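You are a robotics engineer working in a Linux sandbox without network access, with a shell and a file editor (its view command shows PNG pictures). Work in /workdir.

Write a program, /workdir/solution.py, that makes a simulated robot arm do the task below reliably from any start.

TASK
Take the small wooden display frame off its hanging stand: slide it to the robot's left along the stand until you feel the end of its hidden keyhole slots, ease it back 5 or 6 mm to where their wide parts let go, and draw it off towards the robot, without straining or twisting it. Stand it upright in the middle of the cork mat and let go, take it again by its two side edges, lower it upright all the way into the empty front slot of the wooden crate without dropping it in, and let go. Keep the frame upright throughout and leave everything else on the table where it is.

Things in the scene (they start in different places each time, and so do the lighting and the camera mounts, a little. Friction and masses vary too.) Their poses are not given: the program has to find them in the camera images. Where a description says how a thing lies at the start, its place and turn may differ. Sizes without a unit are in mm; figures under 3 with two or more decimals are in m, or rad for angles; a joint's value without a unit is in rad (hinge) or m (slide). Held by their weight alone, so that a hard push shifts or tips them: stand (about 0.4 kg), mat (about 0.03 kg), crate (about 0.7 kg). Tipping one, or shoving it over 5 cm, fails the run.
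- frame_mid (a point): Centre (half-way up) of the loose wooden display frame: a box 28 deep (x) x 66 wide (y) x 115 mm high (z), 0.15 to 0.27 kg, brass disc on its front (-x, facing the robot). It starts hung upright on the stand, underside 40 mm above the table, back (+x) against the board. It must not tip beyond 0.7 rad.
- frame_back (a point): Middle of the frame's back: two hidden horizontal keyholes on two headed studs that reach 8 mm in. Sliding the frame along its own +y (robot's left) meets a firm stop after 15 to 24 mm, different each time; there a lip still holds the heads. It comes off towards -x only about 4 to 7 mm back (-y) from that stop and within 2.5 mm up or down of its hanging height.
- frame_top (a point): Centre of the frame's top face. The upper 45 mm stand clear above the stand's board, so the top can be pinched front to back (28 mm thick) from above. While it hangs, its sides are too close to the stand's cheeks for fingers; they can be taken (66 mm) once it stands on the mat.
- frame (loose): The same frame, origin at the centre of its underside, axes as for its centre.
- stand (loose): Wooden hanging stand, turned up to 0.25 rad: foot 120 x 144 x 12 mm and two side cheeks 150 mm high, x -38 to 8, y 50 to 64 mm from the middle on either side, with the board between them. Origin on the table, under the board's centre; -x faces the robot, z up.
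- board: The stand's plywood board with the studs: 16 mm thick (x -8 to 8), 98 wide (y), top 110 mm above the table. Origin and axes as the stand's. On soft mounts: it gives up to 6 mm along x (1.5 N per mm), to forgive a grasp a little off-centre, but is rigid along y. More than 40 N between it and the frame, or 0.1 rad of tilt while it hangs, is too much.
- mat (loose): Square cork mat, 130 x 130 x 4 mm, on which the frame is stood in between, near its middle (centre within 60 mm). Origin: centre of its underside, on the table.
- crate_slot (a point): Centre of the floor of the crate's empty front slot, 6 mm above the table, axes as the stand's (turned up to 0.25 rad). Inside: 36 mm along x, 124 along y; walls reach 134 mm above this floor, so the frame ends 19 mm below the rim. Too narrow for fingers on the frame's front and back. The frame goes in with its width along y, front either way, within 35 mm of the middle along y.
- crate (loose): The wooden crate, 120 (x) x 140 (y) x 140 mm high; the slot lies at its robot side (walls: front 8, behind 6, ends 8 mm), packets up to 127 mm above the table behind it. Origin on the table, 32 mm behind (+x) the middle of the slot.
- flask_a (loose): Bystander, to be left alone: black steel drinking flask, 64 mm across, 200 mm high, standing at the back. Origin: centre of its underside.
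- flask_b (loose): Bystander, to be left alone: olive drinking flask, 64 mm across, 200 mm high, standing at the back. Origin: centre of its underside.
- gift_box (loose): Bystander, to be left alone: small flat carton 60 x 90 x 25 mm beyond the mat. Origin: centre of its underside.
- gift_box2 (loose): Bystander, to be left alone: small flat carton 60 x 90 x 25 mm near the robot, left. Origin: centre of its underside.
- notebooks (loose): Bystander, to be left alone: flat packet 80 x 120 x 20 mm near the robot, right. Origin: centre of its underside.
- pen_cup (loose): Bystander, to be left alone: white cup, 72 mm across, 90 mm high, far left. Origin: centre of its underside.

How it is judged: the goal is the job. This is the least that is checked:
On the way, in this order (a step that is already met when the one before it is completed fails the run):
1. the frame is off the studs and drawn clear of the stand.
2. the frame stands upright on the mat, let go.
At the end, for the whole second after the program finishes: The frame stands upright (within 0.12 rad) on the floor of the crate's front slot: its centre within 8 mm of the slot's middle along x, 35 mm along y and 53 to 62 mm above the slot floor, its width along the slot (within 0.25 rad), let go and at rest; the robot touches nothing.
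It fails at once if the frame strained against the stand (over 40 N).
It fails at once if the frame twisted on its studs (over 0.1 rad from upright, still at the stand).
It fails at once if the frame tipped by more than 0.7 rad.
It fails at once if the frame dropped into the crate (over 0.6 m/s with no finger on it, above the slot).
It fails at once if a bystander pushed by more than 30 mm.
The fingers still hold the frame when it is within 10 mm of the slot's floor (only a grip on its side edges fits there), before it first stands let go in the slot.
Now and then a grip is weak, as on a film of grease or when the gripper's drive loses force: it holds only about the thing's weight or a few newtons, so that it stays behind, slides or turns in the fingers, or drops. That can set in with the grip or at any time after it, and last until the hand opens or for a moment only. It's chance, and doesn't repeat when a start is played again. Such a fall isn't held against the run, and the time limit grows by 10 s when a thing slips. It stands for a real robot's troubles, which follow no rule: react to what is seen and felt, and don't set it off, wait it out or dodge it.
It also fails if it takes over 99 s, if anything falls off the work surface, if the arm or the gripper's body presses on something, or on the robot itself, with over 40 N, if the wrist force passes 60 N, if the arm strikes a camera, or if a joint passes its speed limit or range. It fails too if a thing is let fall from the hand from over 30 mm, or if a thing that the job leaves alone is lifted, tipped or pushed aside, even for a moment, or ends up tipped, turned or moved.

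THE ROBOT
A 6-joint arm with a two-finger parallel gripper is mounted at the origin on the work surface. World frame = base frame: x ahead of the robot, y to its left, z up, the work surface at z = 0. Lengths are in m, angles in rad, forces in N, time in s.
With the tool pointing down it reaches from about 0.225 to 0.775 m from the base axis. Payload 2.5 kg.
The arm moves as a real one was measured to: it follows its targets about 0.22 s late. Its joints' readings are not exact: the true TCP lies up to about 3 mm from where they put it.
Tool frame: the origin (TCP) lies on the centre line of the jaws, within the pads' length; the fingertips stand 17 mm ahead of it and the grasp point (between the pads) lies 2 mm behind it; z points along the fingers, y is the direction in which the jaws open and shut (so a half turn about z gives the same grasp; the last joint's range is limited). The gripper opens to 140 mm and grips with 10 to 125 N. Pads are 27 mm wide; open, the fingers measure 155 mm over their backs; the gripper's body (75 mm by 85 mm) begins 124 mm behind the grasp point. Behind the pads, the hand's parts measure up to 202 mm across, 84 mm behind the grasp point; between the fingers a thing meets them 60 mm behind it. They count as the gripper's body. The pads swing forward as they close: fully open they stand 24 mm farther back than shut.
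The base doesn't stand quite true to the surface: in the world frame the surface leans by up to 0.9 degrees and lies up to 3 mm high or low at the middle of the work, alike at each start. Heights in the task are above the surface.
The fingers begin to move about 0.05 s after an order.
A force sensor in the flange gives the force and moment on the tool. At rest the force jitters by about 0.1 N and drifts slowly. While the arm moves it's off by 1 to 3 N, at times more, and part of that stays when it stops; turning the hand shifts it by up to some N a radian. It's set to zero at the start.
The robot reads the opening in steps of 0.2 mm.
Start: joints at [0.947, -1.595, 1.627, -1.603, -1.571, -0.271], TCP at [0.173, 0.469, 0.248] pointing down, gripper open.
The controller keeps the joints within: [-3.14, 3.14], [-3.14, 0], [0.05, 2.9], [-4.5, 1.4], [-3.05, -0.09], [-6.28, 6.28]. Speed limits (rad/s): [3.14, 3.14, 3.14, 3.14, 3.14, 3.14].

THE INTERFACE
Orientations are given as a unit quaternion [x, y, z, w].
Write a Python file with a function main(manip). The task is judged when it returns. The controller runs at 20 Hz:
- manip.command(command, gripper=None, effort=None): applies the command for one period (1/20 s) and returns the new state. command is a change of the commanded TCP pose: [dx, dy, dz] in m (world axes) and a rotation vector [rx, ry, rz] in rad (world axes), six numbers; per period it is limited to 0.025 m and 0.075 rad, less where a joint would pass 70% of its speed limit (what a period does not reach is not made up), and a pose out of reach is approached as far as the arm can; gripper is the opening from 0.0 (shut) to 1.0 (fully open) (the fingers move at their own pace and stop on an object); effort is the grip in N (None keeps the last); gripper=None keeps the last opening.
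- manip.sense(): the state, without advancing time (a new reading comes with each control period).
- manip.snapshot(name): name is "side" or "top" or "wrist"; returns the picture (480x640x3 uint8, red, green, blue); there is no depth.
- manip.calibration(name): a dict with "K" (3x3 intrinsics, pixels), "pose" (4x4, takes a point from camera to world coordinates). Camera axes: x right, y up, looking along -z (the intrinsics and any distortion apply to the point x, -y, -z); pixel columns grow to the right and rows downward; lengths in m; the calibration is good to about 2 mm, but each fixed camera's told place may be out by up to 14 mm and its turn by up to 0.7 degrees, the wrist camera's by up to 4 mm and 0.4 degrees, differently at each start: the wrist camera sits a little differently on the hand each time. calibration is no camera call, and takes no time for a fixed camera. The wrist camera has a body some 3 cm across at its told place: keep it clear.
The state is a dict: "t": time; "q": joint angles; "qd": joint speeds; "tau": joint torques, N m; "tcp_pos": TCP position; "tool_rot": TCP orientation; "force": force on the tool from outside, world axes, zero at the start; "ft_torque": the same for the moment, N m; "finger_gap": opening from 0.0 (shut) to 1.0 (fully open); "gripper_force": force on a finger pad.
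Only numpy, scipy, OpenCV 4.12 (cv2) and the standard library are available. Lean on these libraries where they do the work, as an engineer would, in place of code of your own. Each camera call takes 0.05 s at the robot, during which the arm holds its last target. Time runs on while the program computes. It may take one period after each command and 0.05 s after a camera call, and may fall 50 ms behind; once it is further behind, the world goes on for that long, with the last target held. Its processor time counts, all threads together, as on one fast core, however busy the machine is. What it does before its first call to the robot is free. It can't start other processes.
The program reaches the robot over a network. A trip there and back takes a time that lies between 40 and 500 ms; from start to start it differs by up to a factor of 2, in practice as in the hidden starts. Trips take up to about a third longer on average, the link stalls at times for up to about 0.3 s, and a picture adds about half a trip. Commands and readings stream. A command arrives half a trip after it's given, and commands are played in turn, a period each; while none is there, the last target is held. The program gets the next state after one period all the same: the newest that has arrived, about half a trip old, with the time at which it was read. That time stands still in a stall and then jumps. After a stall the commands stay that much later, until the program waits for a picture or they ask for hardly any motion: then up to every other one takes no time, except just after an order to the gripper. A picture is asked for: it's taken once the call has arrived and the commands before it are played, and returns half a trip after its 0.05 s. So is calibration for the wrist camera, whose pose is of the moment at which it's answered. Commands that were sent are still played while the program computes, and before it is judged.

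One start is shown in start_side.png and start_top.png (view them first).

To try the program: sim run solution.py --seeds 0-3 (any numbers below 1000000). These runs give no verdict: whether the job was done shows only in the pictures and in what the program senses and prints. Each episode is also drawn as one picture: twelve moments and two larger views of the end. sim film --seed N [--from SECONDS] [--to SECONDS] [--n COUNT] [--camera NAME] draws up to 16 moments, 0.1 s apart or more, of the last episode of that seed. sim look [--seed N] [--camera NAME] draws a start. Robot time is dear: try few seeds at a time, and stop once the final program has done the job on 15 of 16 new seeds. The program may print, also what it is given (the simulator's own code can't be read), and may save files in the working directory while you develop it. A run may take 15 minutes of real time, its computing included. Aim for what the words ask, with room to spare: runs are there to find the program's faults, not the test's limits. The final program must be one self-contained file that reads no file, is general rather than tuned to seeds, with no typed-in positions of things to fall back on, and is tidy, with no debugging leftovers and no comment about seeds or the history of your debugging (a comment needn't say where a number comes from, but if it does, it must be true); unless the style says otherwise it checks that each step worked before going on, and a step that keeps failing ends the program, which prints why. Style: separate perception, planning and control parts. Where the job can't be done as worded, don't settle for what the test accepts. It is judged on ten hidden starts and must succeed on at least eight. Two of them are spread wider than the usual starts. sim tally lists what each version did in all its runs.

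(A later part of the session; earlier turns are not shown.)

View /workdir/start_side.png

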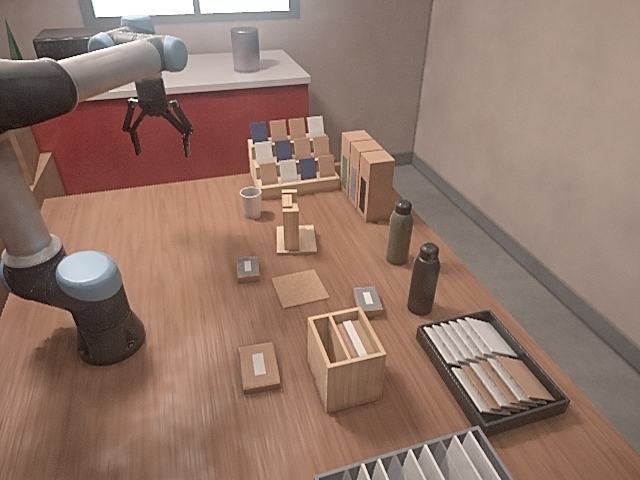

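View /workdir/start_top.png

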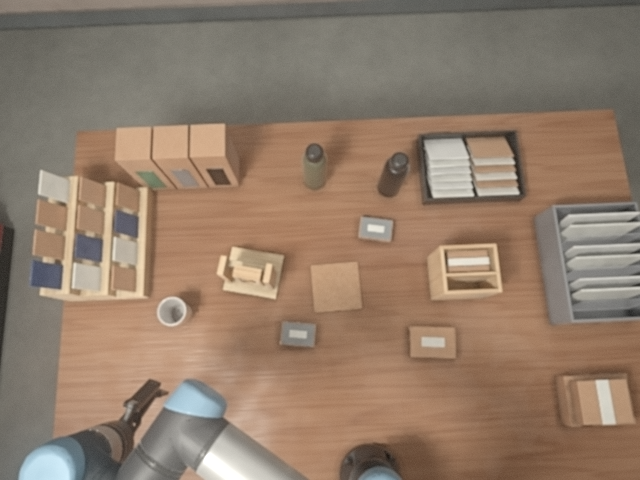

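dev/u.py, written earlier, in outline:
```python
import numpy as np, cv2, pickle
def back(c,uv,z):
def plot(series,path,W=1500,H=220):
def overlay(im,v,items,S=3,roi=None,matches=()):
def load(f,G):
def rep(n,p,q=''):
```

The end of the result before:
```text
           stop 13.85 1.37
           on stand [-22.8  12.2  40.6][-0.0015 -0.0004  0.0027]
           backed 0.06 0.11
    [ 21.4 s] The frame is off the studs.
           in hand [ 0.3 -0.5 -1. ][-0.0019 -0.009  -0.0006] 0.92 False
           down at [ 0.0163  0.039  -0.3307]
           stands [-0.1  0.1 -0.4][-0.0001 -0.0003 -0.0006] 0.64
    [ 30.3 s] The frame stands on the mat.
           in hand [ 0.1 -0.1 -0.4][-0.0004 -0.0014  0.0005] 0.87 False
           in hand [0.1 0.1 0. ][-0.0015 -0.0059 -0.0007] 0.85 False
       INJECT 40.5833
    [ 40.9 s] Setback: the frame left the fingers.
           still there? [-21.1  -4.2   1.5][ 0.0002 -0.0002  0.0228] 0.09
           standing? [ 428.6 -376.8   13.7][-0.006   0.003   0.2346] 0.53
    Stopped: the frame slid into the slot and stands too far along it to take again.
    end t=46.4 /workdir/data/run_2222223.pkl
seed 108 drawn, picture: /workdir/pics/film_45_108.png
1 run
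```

```bash
cd /workdir && md5sum solution.py && sim run solution.py --seeds 112-119 2>&1 | grep -v drawn
```

```text
5b8f17f30afcfb9f4f01f81b2e2f0bcd  solution.py
seed 112: ran (55.88 s, 1.61 s of it while the program computed)
  peaks (forces smoothed over 0.04 s; joint_speed as a share of its limit): {'wrist_N': 15.1, 'joint_speed': 0.36}
  printed:
    [  9.4 s] Found the stand with the frame, the mat and the crate.
    [ 23.2 s] The frame is off the studs.
    [ 32.7 s] The frame stands on the mat.
    [ 37.2 s] Setback: the grip on the frame's sides is not sound.
    [ 54.5 s] The frame stands in the crate's front slot.
seed 113: ran (48.62 s, 1.81 s of it while the program computed)
  peaks (forces smoothed over 0.04 s; joint_speed as a share of its limit): {'wrist_N': 14.95, 'joint_speed': 0.4}
  printed:
    [  9.5 s] Found the stand with the frame, the mat and the crate.
    [ 22.4 s] The frame is off the studs.
    [ 32.1 s] The frame stands on the mat.
    [ 47.3 s] The frame stands in the crate's front slot.
seed 114: ran (48.89 s, 1.68 s of it while the program computed)
  peaks (forces smoothed over 0.04 s; joint_speed as a share of its limit): {'wrist_N': 15.56, 'joint_speed': 0.56}
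  printed:
    [  8.7 s] Found the stand with the frame, the mat and the crate.
    [ 23.0 s] The frame is off the studs.
    [ 32.1 s] The frame stands on the mat.
    [ 47.5 s] The frame stands in the crate's front slot.
seed 115: ran (49.85 s, 1.68 s of it while the program computed)
  peaks (forces smoothed over 0.04 s; joint_speed as a share of its limit): {'wrist_N': 13.93, 'joint_speed': 0.54}
  printed:
    [  8.8 s] Found the stand with the frame, the mat and the crate.
    [ 23.0 s] The frame is off the studs.
    [ 33.2 s] The frame stands on the mat.
    [ 48.5 s] The frame stands in the crate's front slot.
seed 116: ran (69.08 s, 0.72 s of it while the program computed)
  peaks (forces smoothed over 0.04 s; joint_speed as a share of its limit): {'wrist_N': 14.36, 'joint_speed': 0.38}
  printed:
    [  8.6 s] Found the stand with the frame, the mat and the crate.
    [ 14.8 s] Setback: the grip gave while sliding.
    [ 35.1 s] The frame is off the studs.
    [ 45.2 s] The frame stands on the mat.
    [ 49.9 s] Setback: the grip on the frame's sides is not sound.
    [ 67.7 s] The frame stands in the crate's front slot.
seed 117: ran (46.48 s, 1.45 s of it while the program computed)
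  peaks (forces smoothed over 0.04 s; joint_speed as a share of its limit): {'wrist_N': 12.45, 'joint_speed': 0.39}
  printed:
    [  8.8 s] Found the stand with the frame, the mat and the crate.
    [ 21.1 s] The frame is off the studs.
    [ 30.2 s] The frame stands on the mat.
    [ 45.1 s] The frame stands in the crate's front slot.
seed 118: ran (48.13 s, 1.68 s of it while the program computed)
  peaks (forces smoothed over 0.04 s; joint_speed as a share of its limit): {'wrist_N': 15.66, 'joint_speed': 0.46}
  printed:
    [  8.3 s] Found the stand with the frame, the mat and the crate.
    [ 22.4 s] The frame is off the studs.
    [ 31.2 s] The frame stands on the mat.
    [ 46.8 s] The frame stands in the crate's front slot.
seed 119: ran (48.53 s, 0.7 s of it while the program computed)
  peaks (forces smoothed over 0.04 s; joint_speed as a share of its limit): {'wrist_N': 11.84, 'joint_speed': 0.42}
  printed:
    [  8.7 s] Found the stand with the frame, the mat and the crate.
    [ 22.4 s] The frame is off the studs.
    [ 32.5 s] The frame stands on the mat.
    [ 47.2 s] The frame stands in the crate's front slot.
8 run
```

```bash
cd /workdir && sim run solution.py --seeds 120-127 2>&1 | grep -v drawn; sim tally | tail -7
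```

```text
seed 120: ran (50.18 s, 1.39 s of it while the program computed)
  peaks (forces smoothed over 0.04 s; joint_speed as a share of its limit): {'wrist_N': 2.57, 'joint_speed': 0.42}
  printed:
    [  8.9 s] Found the stand with the frame, the mat and the crate.
    [ 19.9 s] Setback: the grip gave on the stand.
    [ 26.4 s] Setback: the fingers closed to 0 mm, not on the frame.
    [ 33.0 s] Setback: the fingers closed to 0 mm, not on the frame.
    [ 39.6 s] Setback: the fingers closed to 0 mm, not on the frame.
    [ 46.2 s] Setback: the fingers closed to 0 mm, not on the frame.
    Stopped: too many setbacks.
seed 121: ran (46.28 s, 1.53 s of it while the program computed)
  peaks (forces smoothed over 0.04 s; joint_speed as a share of its limit): {'wrist_N': 16.42, 'joint_speed': 0.39}
  printed:
    [  8.7 s] Found the stand with the frame, the mat and the crate.
    [ 20.9 s] The frame is off the studs.
    [ 30.0 s] The frame stands on the mat.
    [ 44.9 s] The frame stands in the crate's front slot.
seed 122: stopped at 99.01 s: out of time (99.01 s, 1.28 s of it while the program computed)
  peaks (forces smoothed over 0.04 s; joint_speed as a share of its limit): {'wrist_N': 4.53, 'joint_speed': 0.42}
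  printed:
    [  8.7 s] Found the stand with the frame, the mat and the crate.
    [ 18.1 s] Setback: the grip gave while sliding.
    [ 48.3 s] Setback: the grip gave while sliding.
    [ 57.9 s] Setback: the grip gave while sliding.
    [ 70.8 s] The studs still hold the frame.
    [ 98.7 s] The frame is off the studs.
seed 123: ran (47.58 s, 1.52 s of it while the program computed)
  peaks (forces smoothed over 0.04 s; joint_speed as a share of its limit): {'wrist_N': 15.04, 'joint_speed': 0.51}
  printed:
    [  8.5 s] Found the stand with the frame, the mat and the crate.
    [ 21.6 s] The frame is off the studs.
    [ 31.5 s] The frame stands on the mat.
    [ 46.2 s] The frame stands in the crate's front slot.
seed 124: ran (62.08 s, 0.81 s of it while the program computed)
  peaks (forces smoothed over 0.04 s; joint_speed as a share of its limit): {'wrist_N': 12.54, 'joint_speed': 0.53}
  printed:
    [  7.5 s] Found the stand with the frame, the mat and the crate.
    [ 11.6 s] Setback: the grip gave while sliding.
    [ 29.8 s] The frame is off the studs.
    [ 39.7 s] The frame stands on the mat.
    [ 44.2 s] Setback: the grip on the frame's sides is not sound.
    [ 60.7 s] The frame stands in the crate's front slot.
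seed 125: ran (65.53 s, 0.68 s of it while the program computed)
  peaks (forces smoothed over 0.04 s; joint_speed as a share of its limit): {'wrist_N': 12.88, 'joint_speed': 0.37}
  printed:
    [  8.2 s] Found the stand with the frame, the mat and the crate.
    [ 12.5 s] Setback: the grip gave while sliding.
    [ 22.5 s] Setback: the grip gave while sliding.
    [ 40.6 s] The frame is off the studs.
    [ 49.3 s] The frame stands on the mat.
    [ 64.2 s] The frame stands in the crate's front slot.
seed 126: ran (47.16 s, 0.65 s of it while the program computed)
  peaks (forces smoothed over 0.04 s; joint_speed as a share of its limit): {'wrist_N': 13.14, 'joint_speed': 0.38}
  printed:
    [  8.7 s] Found the stand with the frame, the mat and the crate.
    [ 21.1 s] The frame is off the studs.
    [ 30.7 s] The frame stands on the mat.
    [ 45.7 s] The frame stands in the crate's front slot.
seed 127: ran (65.89 s, 0.57 s of it while the program computed)
  peaks (forces smoothed over 0.04 s; joint_speed as a share of its limit): {'wrist_N': 15.02, 'joint_speed': 0.39}
  printed:
    [  8.4 s] Found the stand with the frame, the mat and the crate.
    [ 15.8 s] Setback: the grip gave while sliding.
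    [ 38.5 s] The frame is off the studs.
    [ 48.5 s] The frame stands on the mat.
    [ 64.5 s] The frame stands in the crate's front slot.
8 run
version 18, solution.py: 8 runs, on seeds 104-111; peak wrist force 16 N, highest fall 0 mm, largest shift of a thing to be left alone 0 mm
version 19, dev/try.py: 1 runs, on seeds 106; peak wrist force 17 N, highest fall 0 mm, largest shift of a thing to be left alone 0 mm
version 20, dev/f2.py: 1 runs, on seeds 106; peak wrist force 20 N, highest fall 8 mm, largest shift of a thing to be left alone 0 mm
version 21, dev/f2.py: 1 runs, on seeds 108; peak wrist force 63 N, highest fall 64 mm, largest shift of a thing to be left alone 0 mm
version 22, dev/f2.py: 1 runs, on seeds 108; peak wrist force 12 N, highest fall 73 mm, largest shift of a thing to be left alone 0 mm
version 23, dev/f2.py: 1 runs, on seeds 108; peak wrist force 15 N, highest fall 81 mm, largest shift of a thing to be left alone 0 mm
version 24, solution.py as it stands: 16 runs, on seeds 112-127; peak wrist force 16 N, highest fall 11 mm, largest shift of a thing to be left alone 0 mm
```

View /workdir/pics/film_53_120.png

```bash
cd /workdir && ls -t pics | head -9; sim film --seed 120 --from 16.5 --to 27 --n 16 --camera wrist; sim film --seed 122 --from 12 --to 50 --n 16 --camera wrist
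```

```text
The path /workdir/pics/film_53_120.png does not exist. Please provide a valid path.
```

```text
film_61_127.png
film_61_126.png
film_61_125.png
film_61_124.png
film_61_123.png
film_61_122.png
film_61_121.png
film_61_120.png
film_53_119.png
picture: /workdir/pics/part_7_120.png
picture: /workdir/pics/part_8_122.png
```

View /workdir/pics/film_61_120.png

View /workdir/pics/part_7_120.png

View /workdir/pics/part_8_122.png

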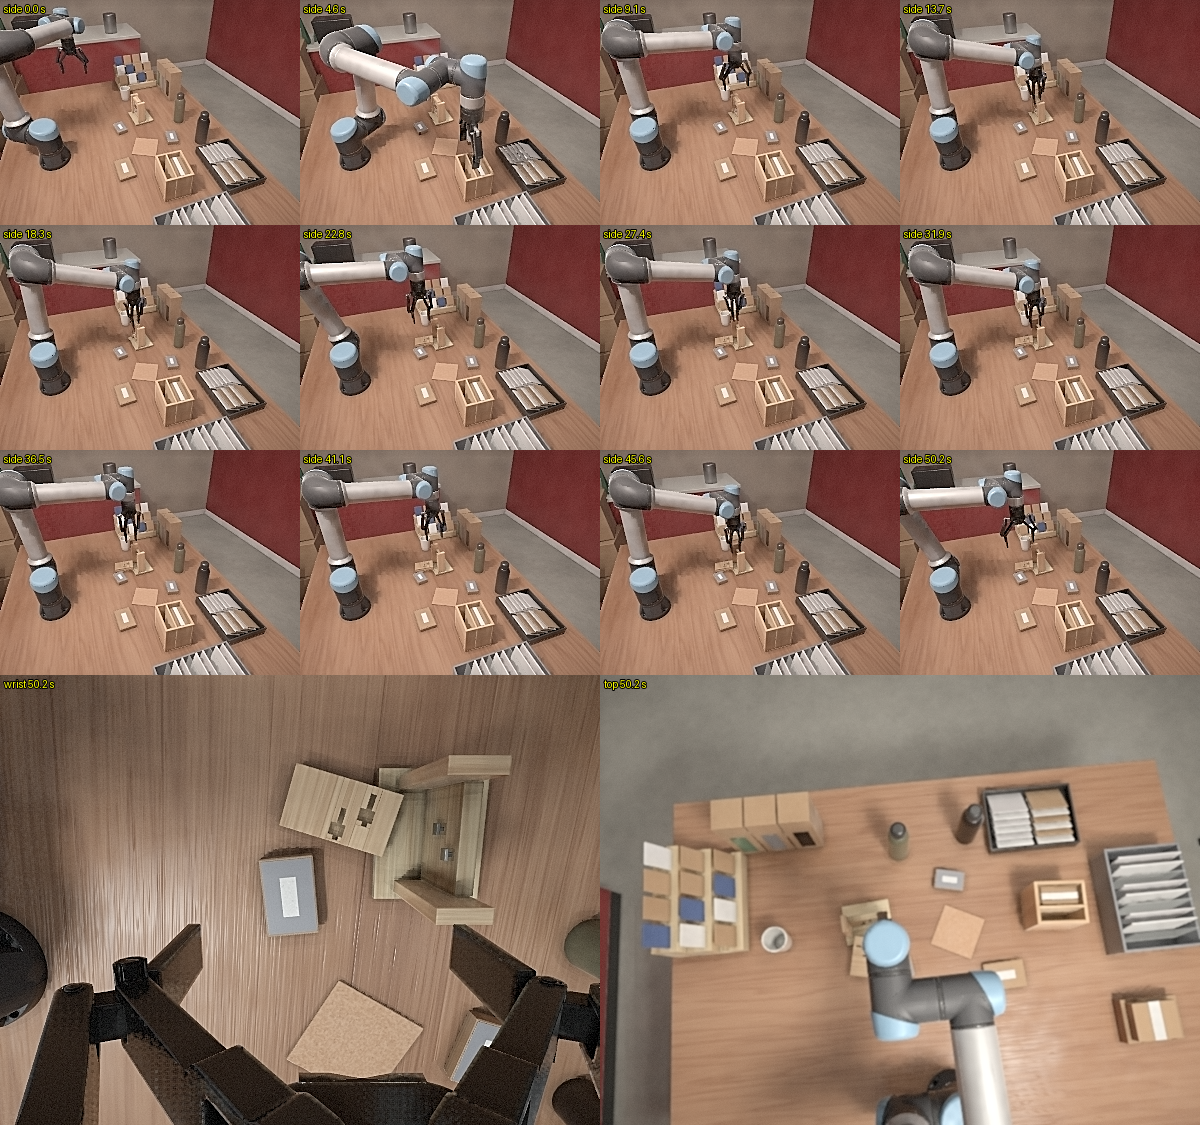

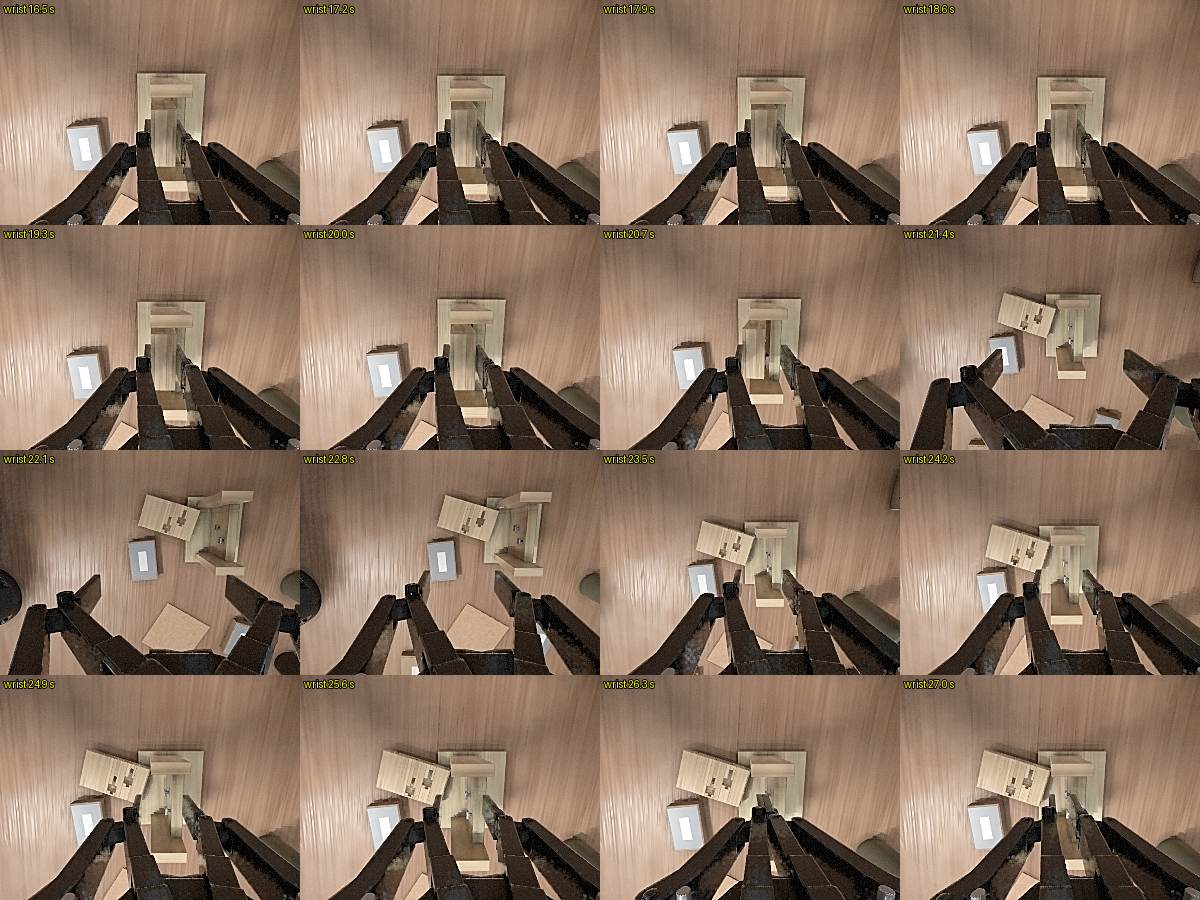

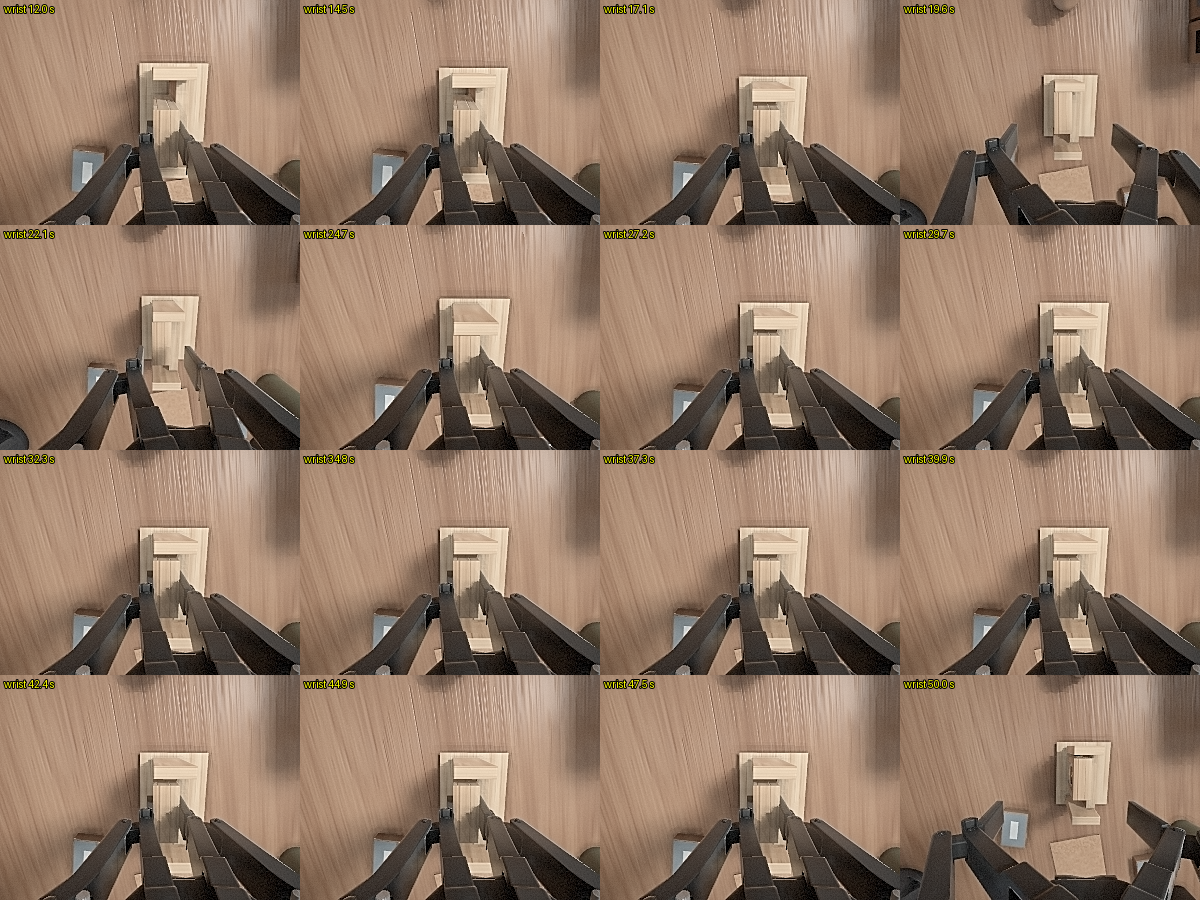

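```bash
cd /workdir && sim run dev/try.py --seeds 122 2>&1 | grep -v drawn;  sim run dev/try.py --seeds 120 2>&1 | grep -v drawn; cat dev/pl.py
```

```text
seed 122: ran (97.15 s, 0.71 s of it while the program computed)
  peaks (forces smoothed over 0.04 s; joint_speed as a share of its limit): {'wrist_N': 12.46, 'joint_speed': 0.42}
  printed:
           mount [-0.9  0.9  2.6][-0.      0.0018  0.0034] 1.00
           crate [ 503.4 -298.5    5.3][-0.0057 -0.0018 -0.2061] 0.94
           mat [469.9  33.1  -1.7][0.0005 0.0005 0.0591] 1.00
           stand [500.8 260.2   0.9][-0.0083  0.006  -0.137 ] 0.91
           hanging [-18.6 -15.   40. ][ 0.0002 -0.0015  0.001 ] 0.36
    [  8.0 s] Found the stand with the frame, the mat and the crate.
           board -0.10
           stop 12.59 1.67
    [ 17.4 s] Setback: the grip gave while sliding.
           hanging? [-22.7   5.2  36.2][-0.092  -0.0121  0.0046] 0.77
           play 0.82 -2.36 0.20
           board -0.96
    [ 47.5 s] Setback: the grip gave while sliding.
           hanging? [-23.4  10.7  39.3][-0.0062  0.0018 -0.0025] 0.67
           play 0.25 -1.50 0.44
           board -1.03
           stop 13.07 1.43
    [ 57.8 s] Setback: the grip gave while sliding.
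           hanging? [-23.5  11.4  39.5][ 0.0003  0.0014 -0.0016] 0.67
           play 0.22 -1.55 0.43
           board -1.07
           stop 13.48 1.47
           on stand [-22.9  11.6  39.6][-0.003  -0.0001  0.0017]
           backed 0.07 0.16
    [ 72.2 s] The frame is off the studs.
           in hand [ 0.3 -0.5 -3.5][-0.007  -0.0123  0.0005] 0.75 False
           down at [ 0.0258  0.0319 -1.7291]
           stands [-0.9  0.1 -0.8][-0.0001 -0.0011 -0.0048] 0.86
    [ 81.0 s] The frame stands on the mat.
           in hand [ 0.5  0.1 -0.1][ 0.0004 -0.0042  0.0007] 0.90 False
           in hand [ 0.   0.1 -0.3][ 0.0027 -0.0058  0.0019] 0.94 False
           down at [ 0.0258  0.0319 -0.1391]
           stands [-0.8  0.2  1. ][ 0.     -0.     -0.0012] 1.00
    [ 95.7 s] The frame stands in the crate's front slot.
    end t=95.7 /workdir/data/run_2227677.pkl
1 run
seed 120: ran (45.79 s, 0.42 s of it while the program computed)
  peaks (forces smoothed over 0.04 s; joint_speed as a share of its limit): {'wrist_N': 15.31, 'joint_speed': 0.42}
  printed:
           mount [ 1.2 -0.9  0.7][-0.0007 -0.0002  0.0008] 1.00
           crate [ 503.4 -346.2    5.4][-0.0054  0.0014 -0.0589] 1.00
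           mat [466.5 -71.3  -2. ][-0.0029 -0.0021 -0.4607] 1.00
           stand [520.9 199.9   2.5][-0.0087  0.0003  0.0844] 0.87
           hanging [-22.8 -13.6  39.9][-0.0005 -0.0022 -0.0011] 0.83
    [  8.0 s] Found the stand with the frame, the mat and the crate.
           board -0.19
           stop 13.79 1.76
           on stand [-22.4  12.4  41.4][-0.0038 -0.0006  0.0029]
           backed 0.03 0.15
    [ 21.3 s] The frame is off the studs.
           in hand [-0.2 -1.  -2.6][ 0.001  -0.0072 -0.0045] 0.90 False
           down at [ 0.008   0.0329 -0.9073]
           stands [-0.4  0.9 -0. ][-0.      0.0032 -0.0008] 0.67
    [ 30.1 s] The frame stands on the mat.
           in hand [ 0.1  0.1 -1.5][-0.0017 -0.0029 -0.0033] 0.89 False
           in hand [ 0.4  0.2 -1.7][-0.0014 -0.0042 -0.0009] 0.81 True
           down at [0.008  0.0329 0.6295]
           stands [4.4 0.8 0.2][0.0001 0.0002 0.0095] 1.00
    [ 44.5 s] The frame stands in the crate's front slot.
    end t=44.5 /workdir/data/run_2228218.pkl
1 run
import sys; sys.path.insert(0,'dev')
from u import *
S=[];O=[]
t0=float(sys.argv[1]);t1=float(sys.argv[2])
for f in sys.argv[3:]:
    D=pickle.load(open(f,'rb')); L=[s for _,_,s in D['log'] if t0<s['t']<t1]; t=[s['t'] for s in L]
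    S+=[(k,t,[s[k] for s in L]) for k in ('force','ft_torque')]+[('pos',t,[(s['tcp_pos']-L[0]['tcp_pos'])*1e3 for s in L]),('grip N, gap mm',t,[(s['gripper_force'],s['finger_gap']*140) for s in L])]
    O+=[cv2.resize(p[1][130:430,230:470,::-1],None,fx=1.3,fy=1.3) for p in D['pics'] if p[0]=='wrist']
plot(S,'m.png',W=1800)
O+=[O[0]*0]*(-len(O)%7)
cv2.imwrite('m2.png',np.vstack([np.hstack(O[k:k+7]) for k in range(0,len(O),7)]))
```

```bash
cd /workdir && python3 dev/pl.py 9 32 data/run_2227677.pkl
```

View /workdir/m.png

View /workdir/m2.png

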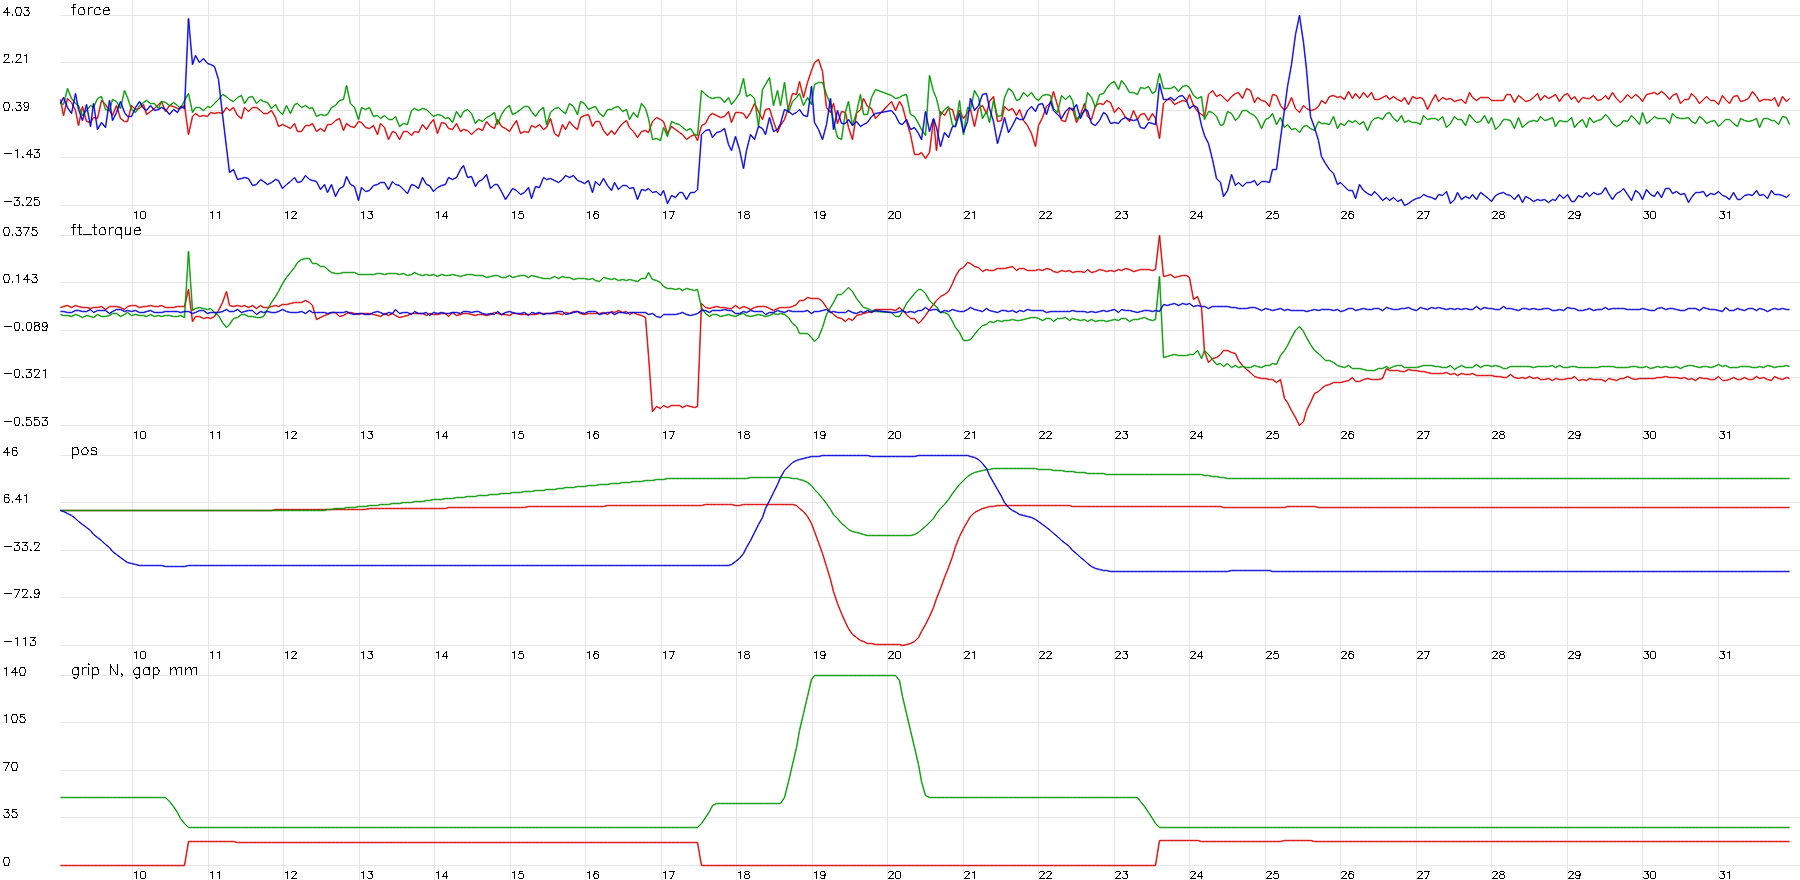

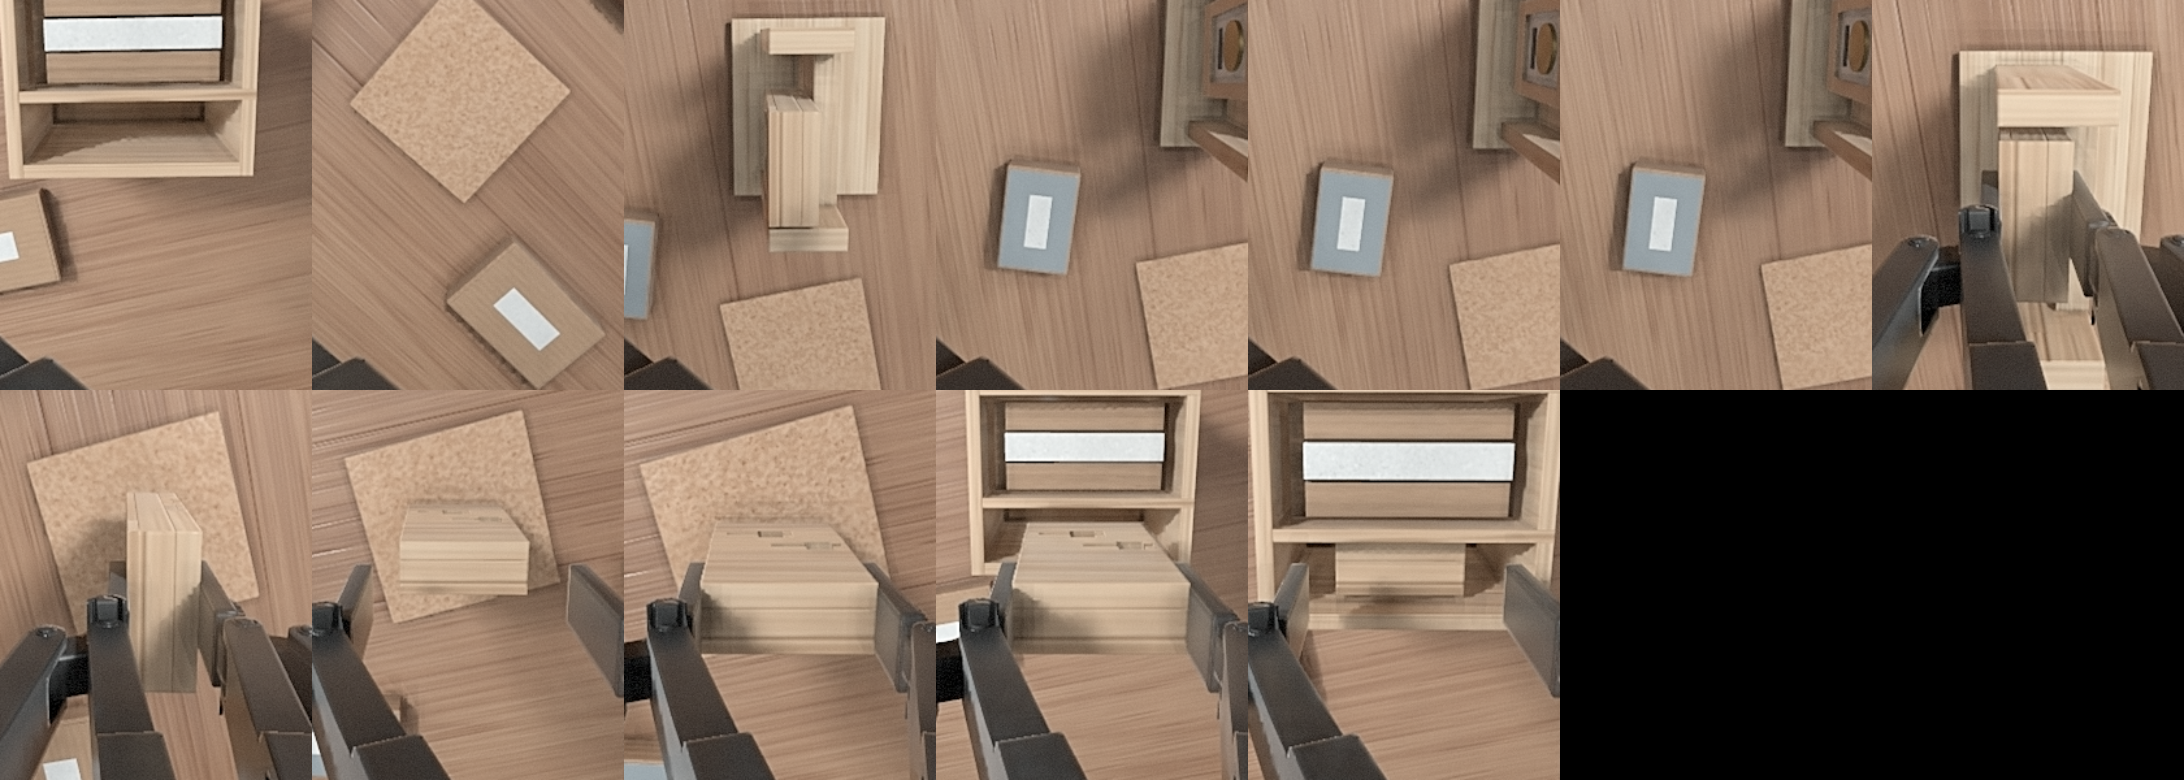

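```bash
cd /workdir && cat > dev/t18.py <<'E'
import sys,glob; sys.path.insert(0,'dev')
from u import *
S=[]
fs=sys.argv[1:]
for f in fs:
    D=pickle.load(open(f,'rb')); L=[s for _,_,s in D['log']]
    on=np.array([s['gripper_force']>6 for s in L]); idx=np.flatnonzero(np.diff(np.r_[0,on,0]))
    for a,b in idx.reshape(-1,2):
        if b-a<20 or L[a+5]['finger_gap']>.3: continue
        M=L[a:min(b,a+330)]; z0=np.mean([s['force'][2] for s in L[a-14:a-8]]); T0=np.mean([s['ft_torque'] for s in L[a-14:a-8]],axis=0)
        t=[s['t'] for s in M]; g=np.array([s['gripper_force'] for s in M]); gap=np.array([s['finger_gap']*140 for s in M])
        S.append((f[9:16]+' g0=%.1f'%g[3],t,np.c_[np.clip(g-16,-3,3)*2,np.clip([s['force'][2]-z0 for s in M],-6,6),np.clip([(s['ft_torque'][0]-T0[0])/.3 for s in M],-6,6),np.clip((gap-gap[5])*3,-6,6)]))
n=(len(S)+1)//2
plot(S[:n],'/tmp/a.png',W=950,H=190);plot(S[n:],'/tmp/b.png',W=950,H=190)
a,b=cv2.imread('/tmp/a.png'),cv2.imread('/tmp/b.png'); b=np.vstack([b,np.full((len(a)-len(b),950,3),255,np.uint8)])
cv2.imwrite('m.png',np.hstack([a,b]))
E
python3 dev/t18.py data/run_2197312.pkl data/run_2198000.pkl data/run_2201308.pkl data/run_2203567.pkl data/run_2204594.pkl data/run_2209922.pkl data/run_2212912.pkl data/run_2215713.pkl data/run_2220653.pkl data/run_2227677.pkl data/run_2228218.pkl
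```

View /workdir/m.png

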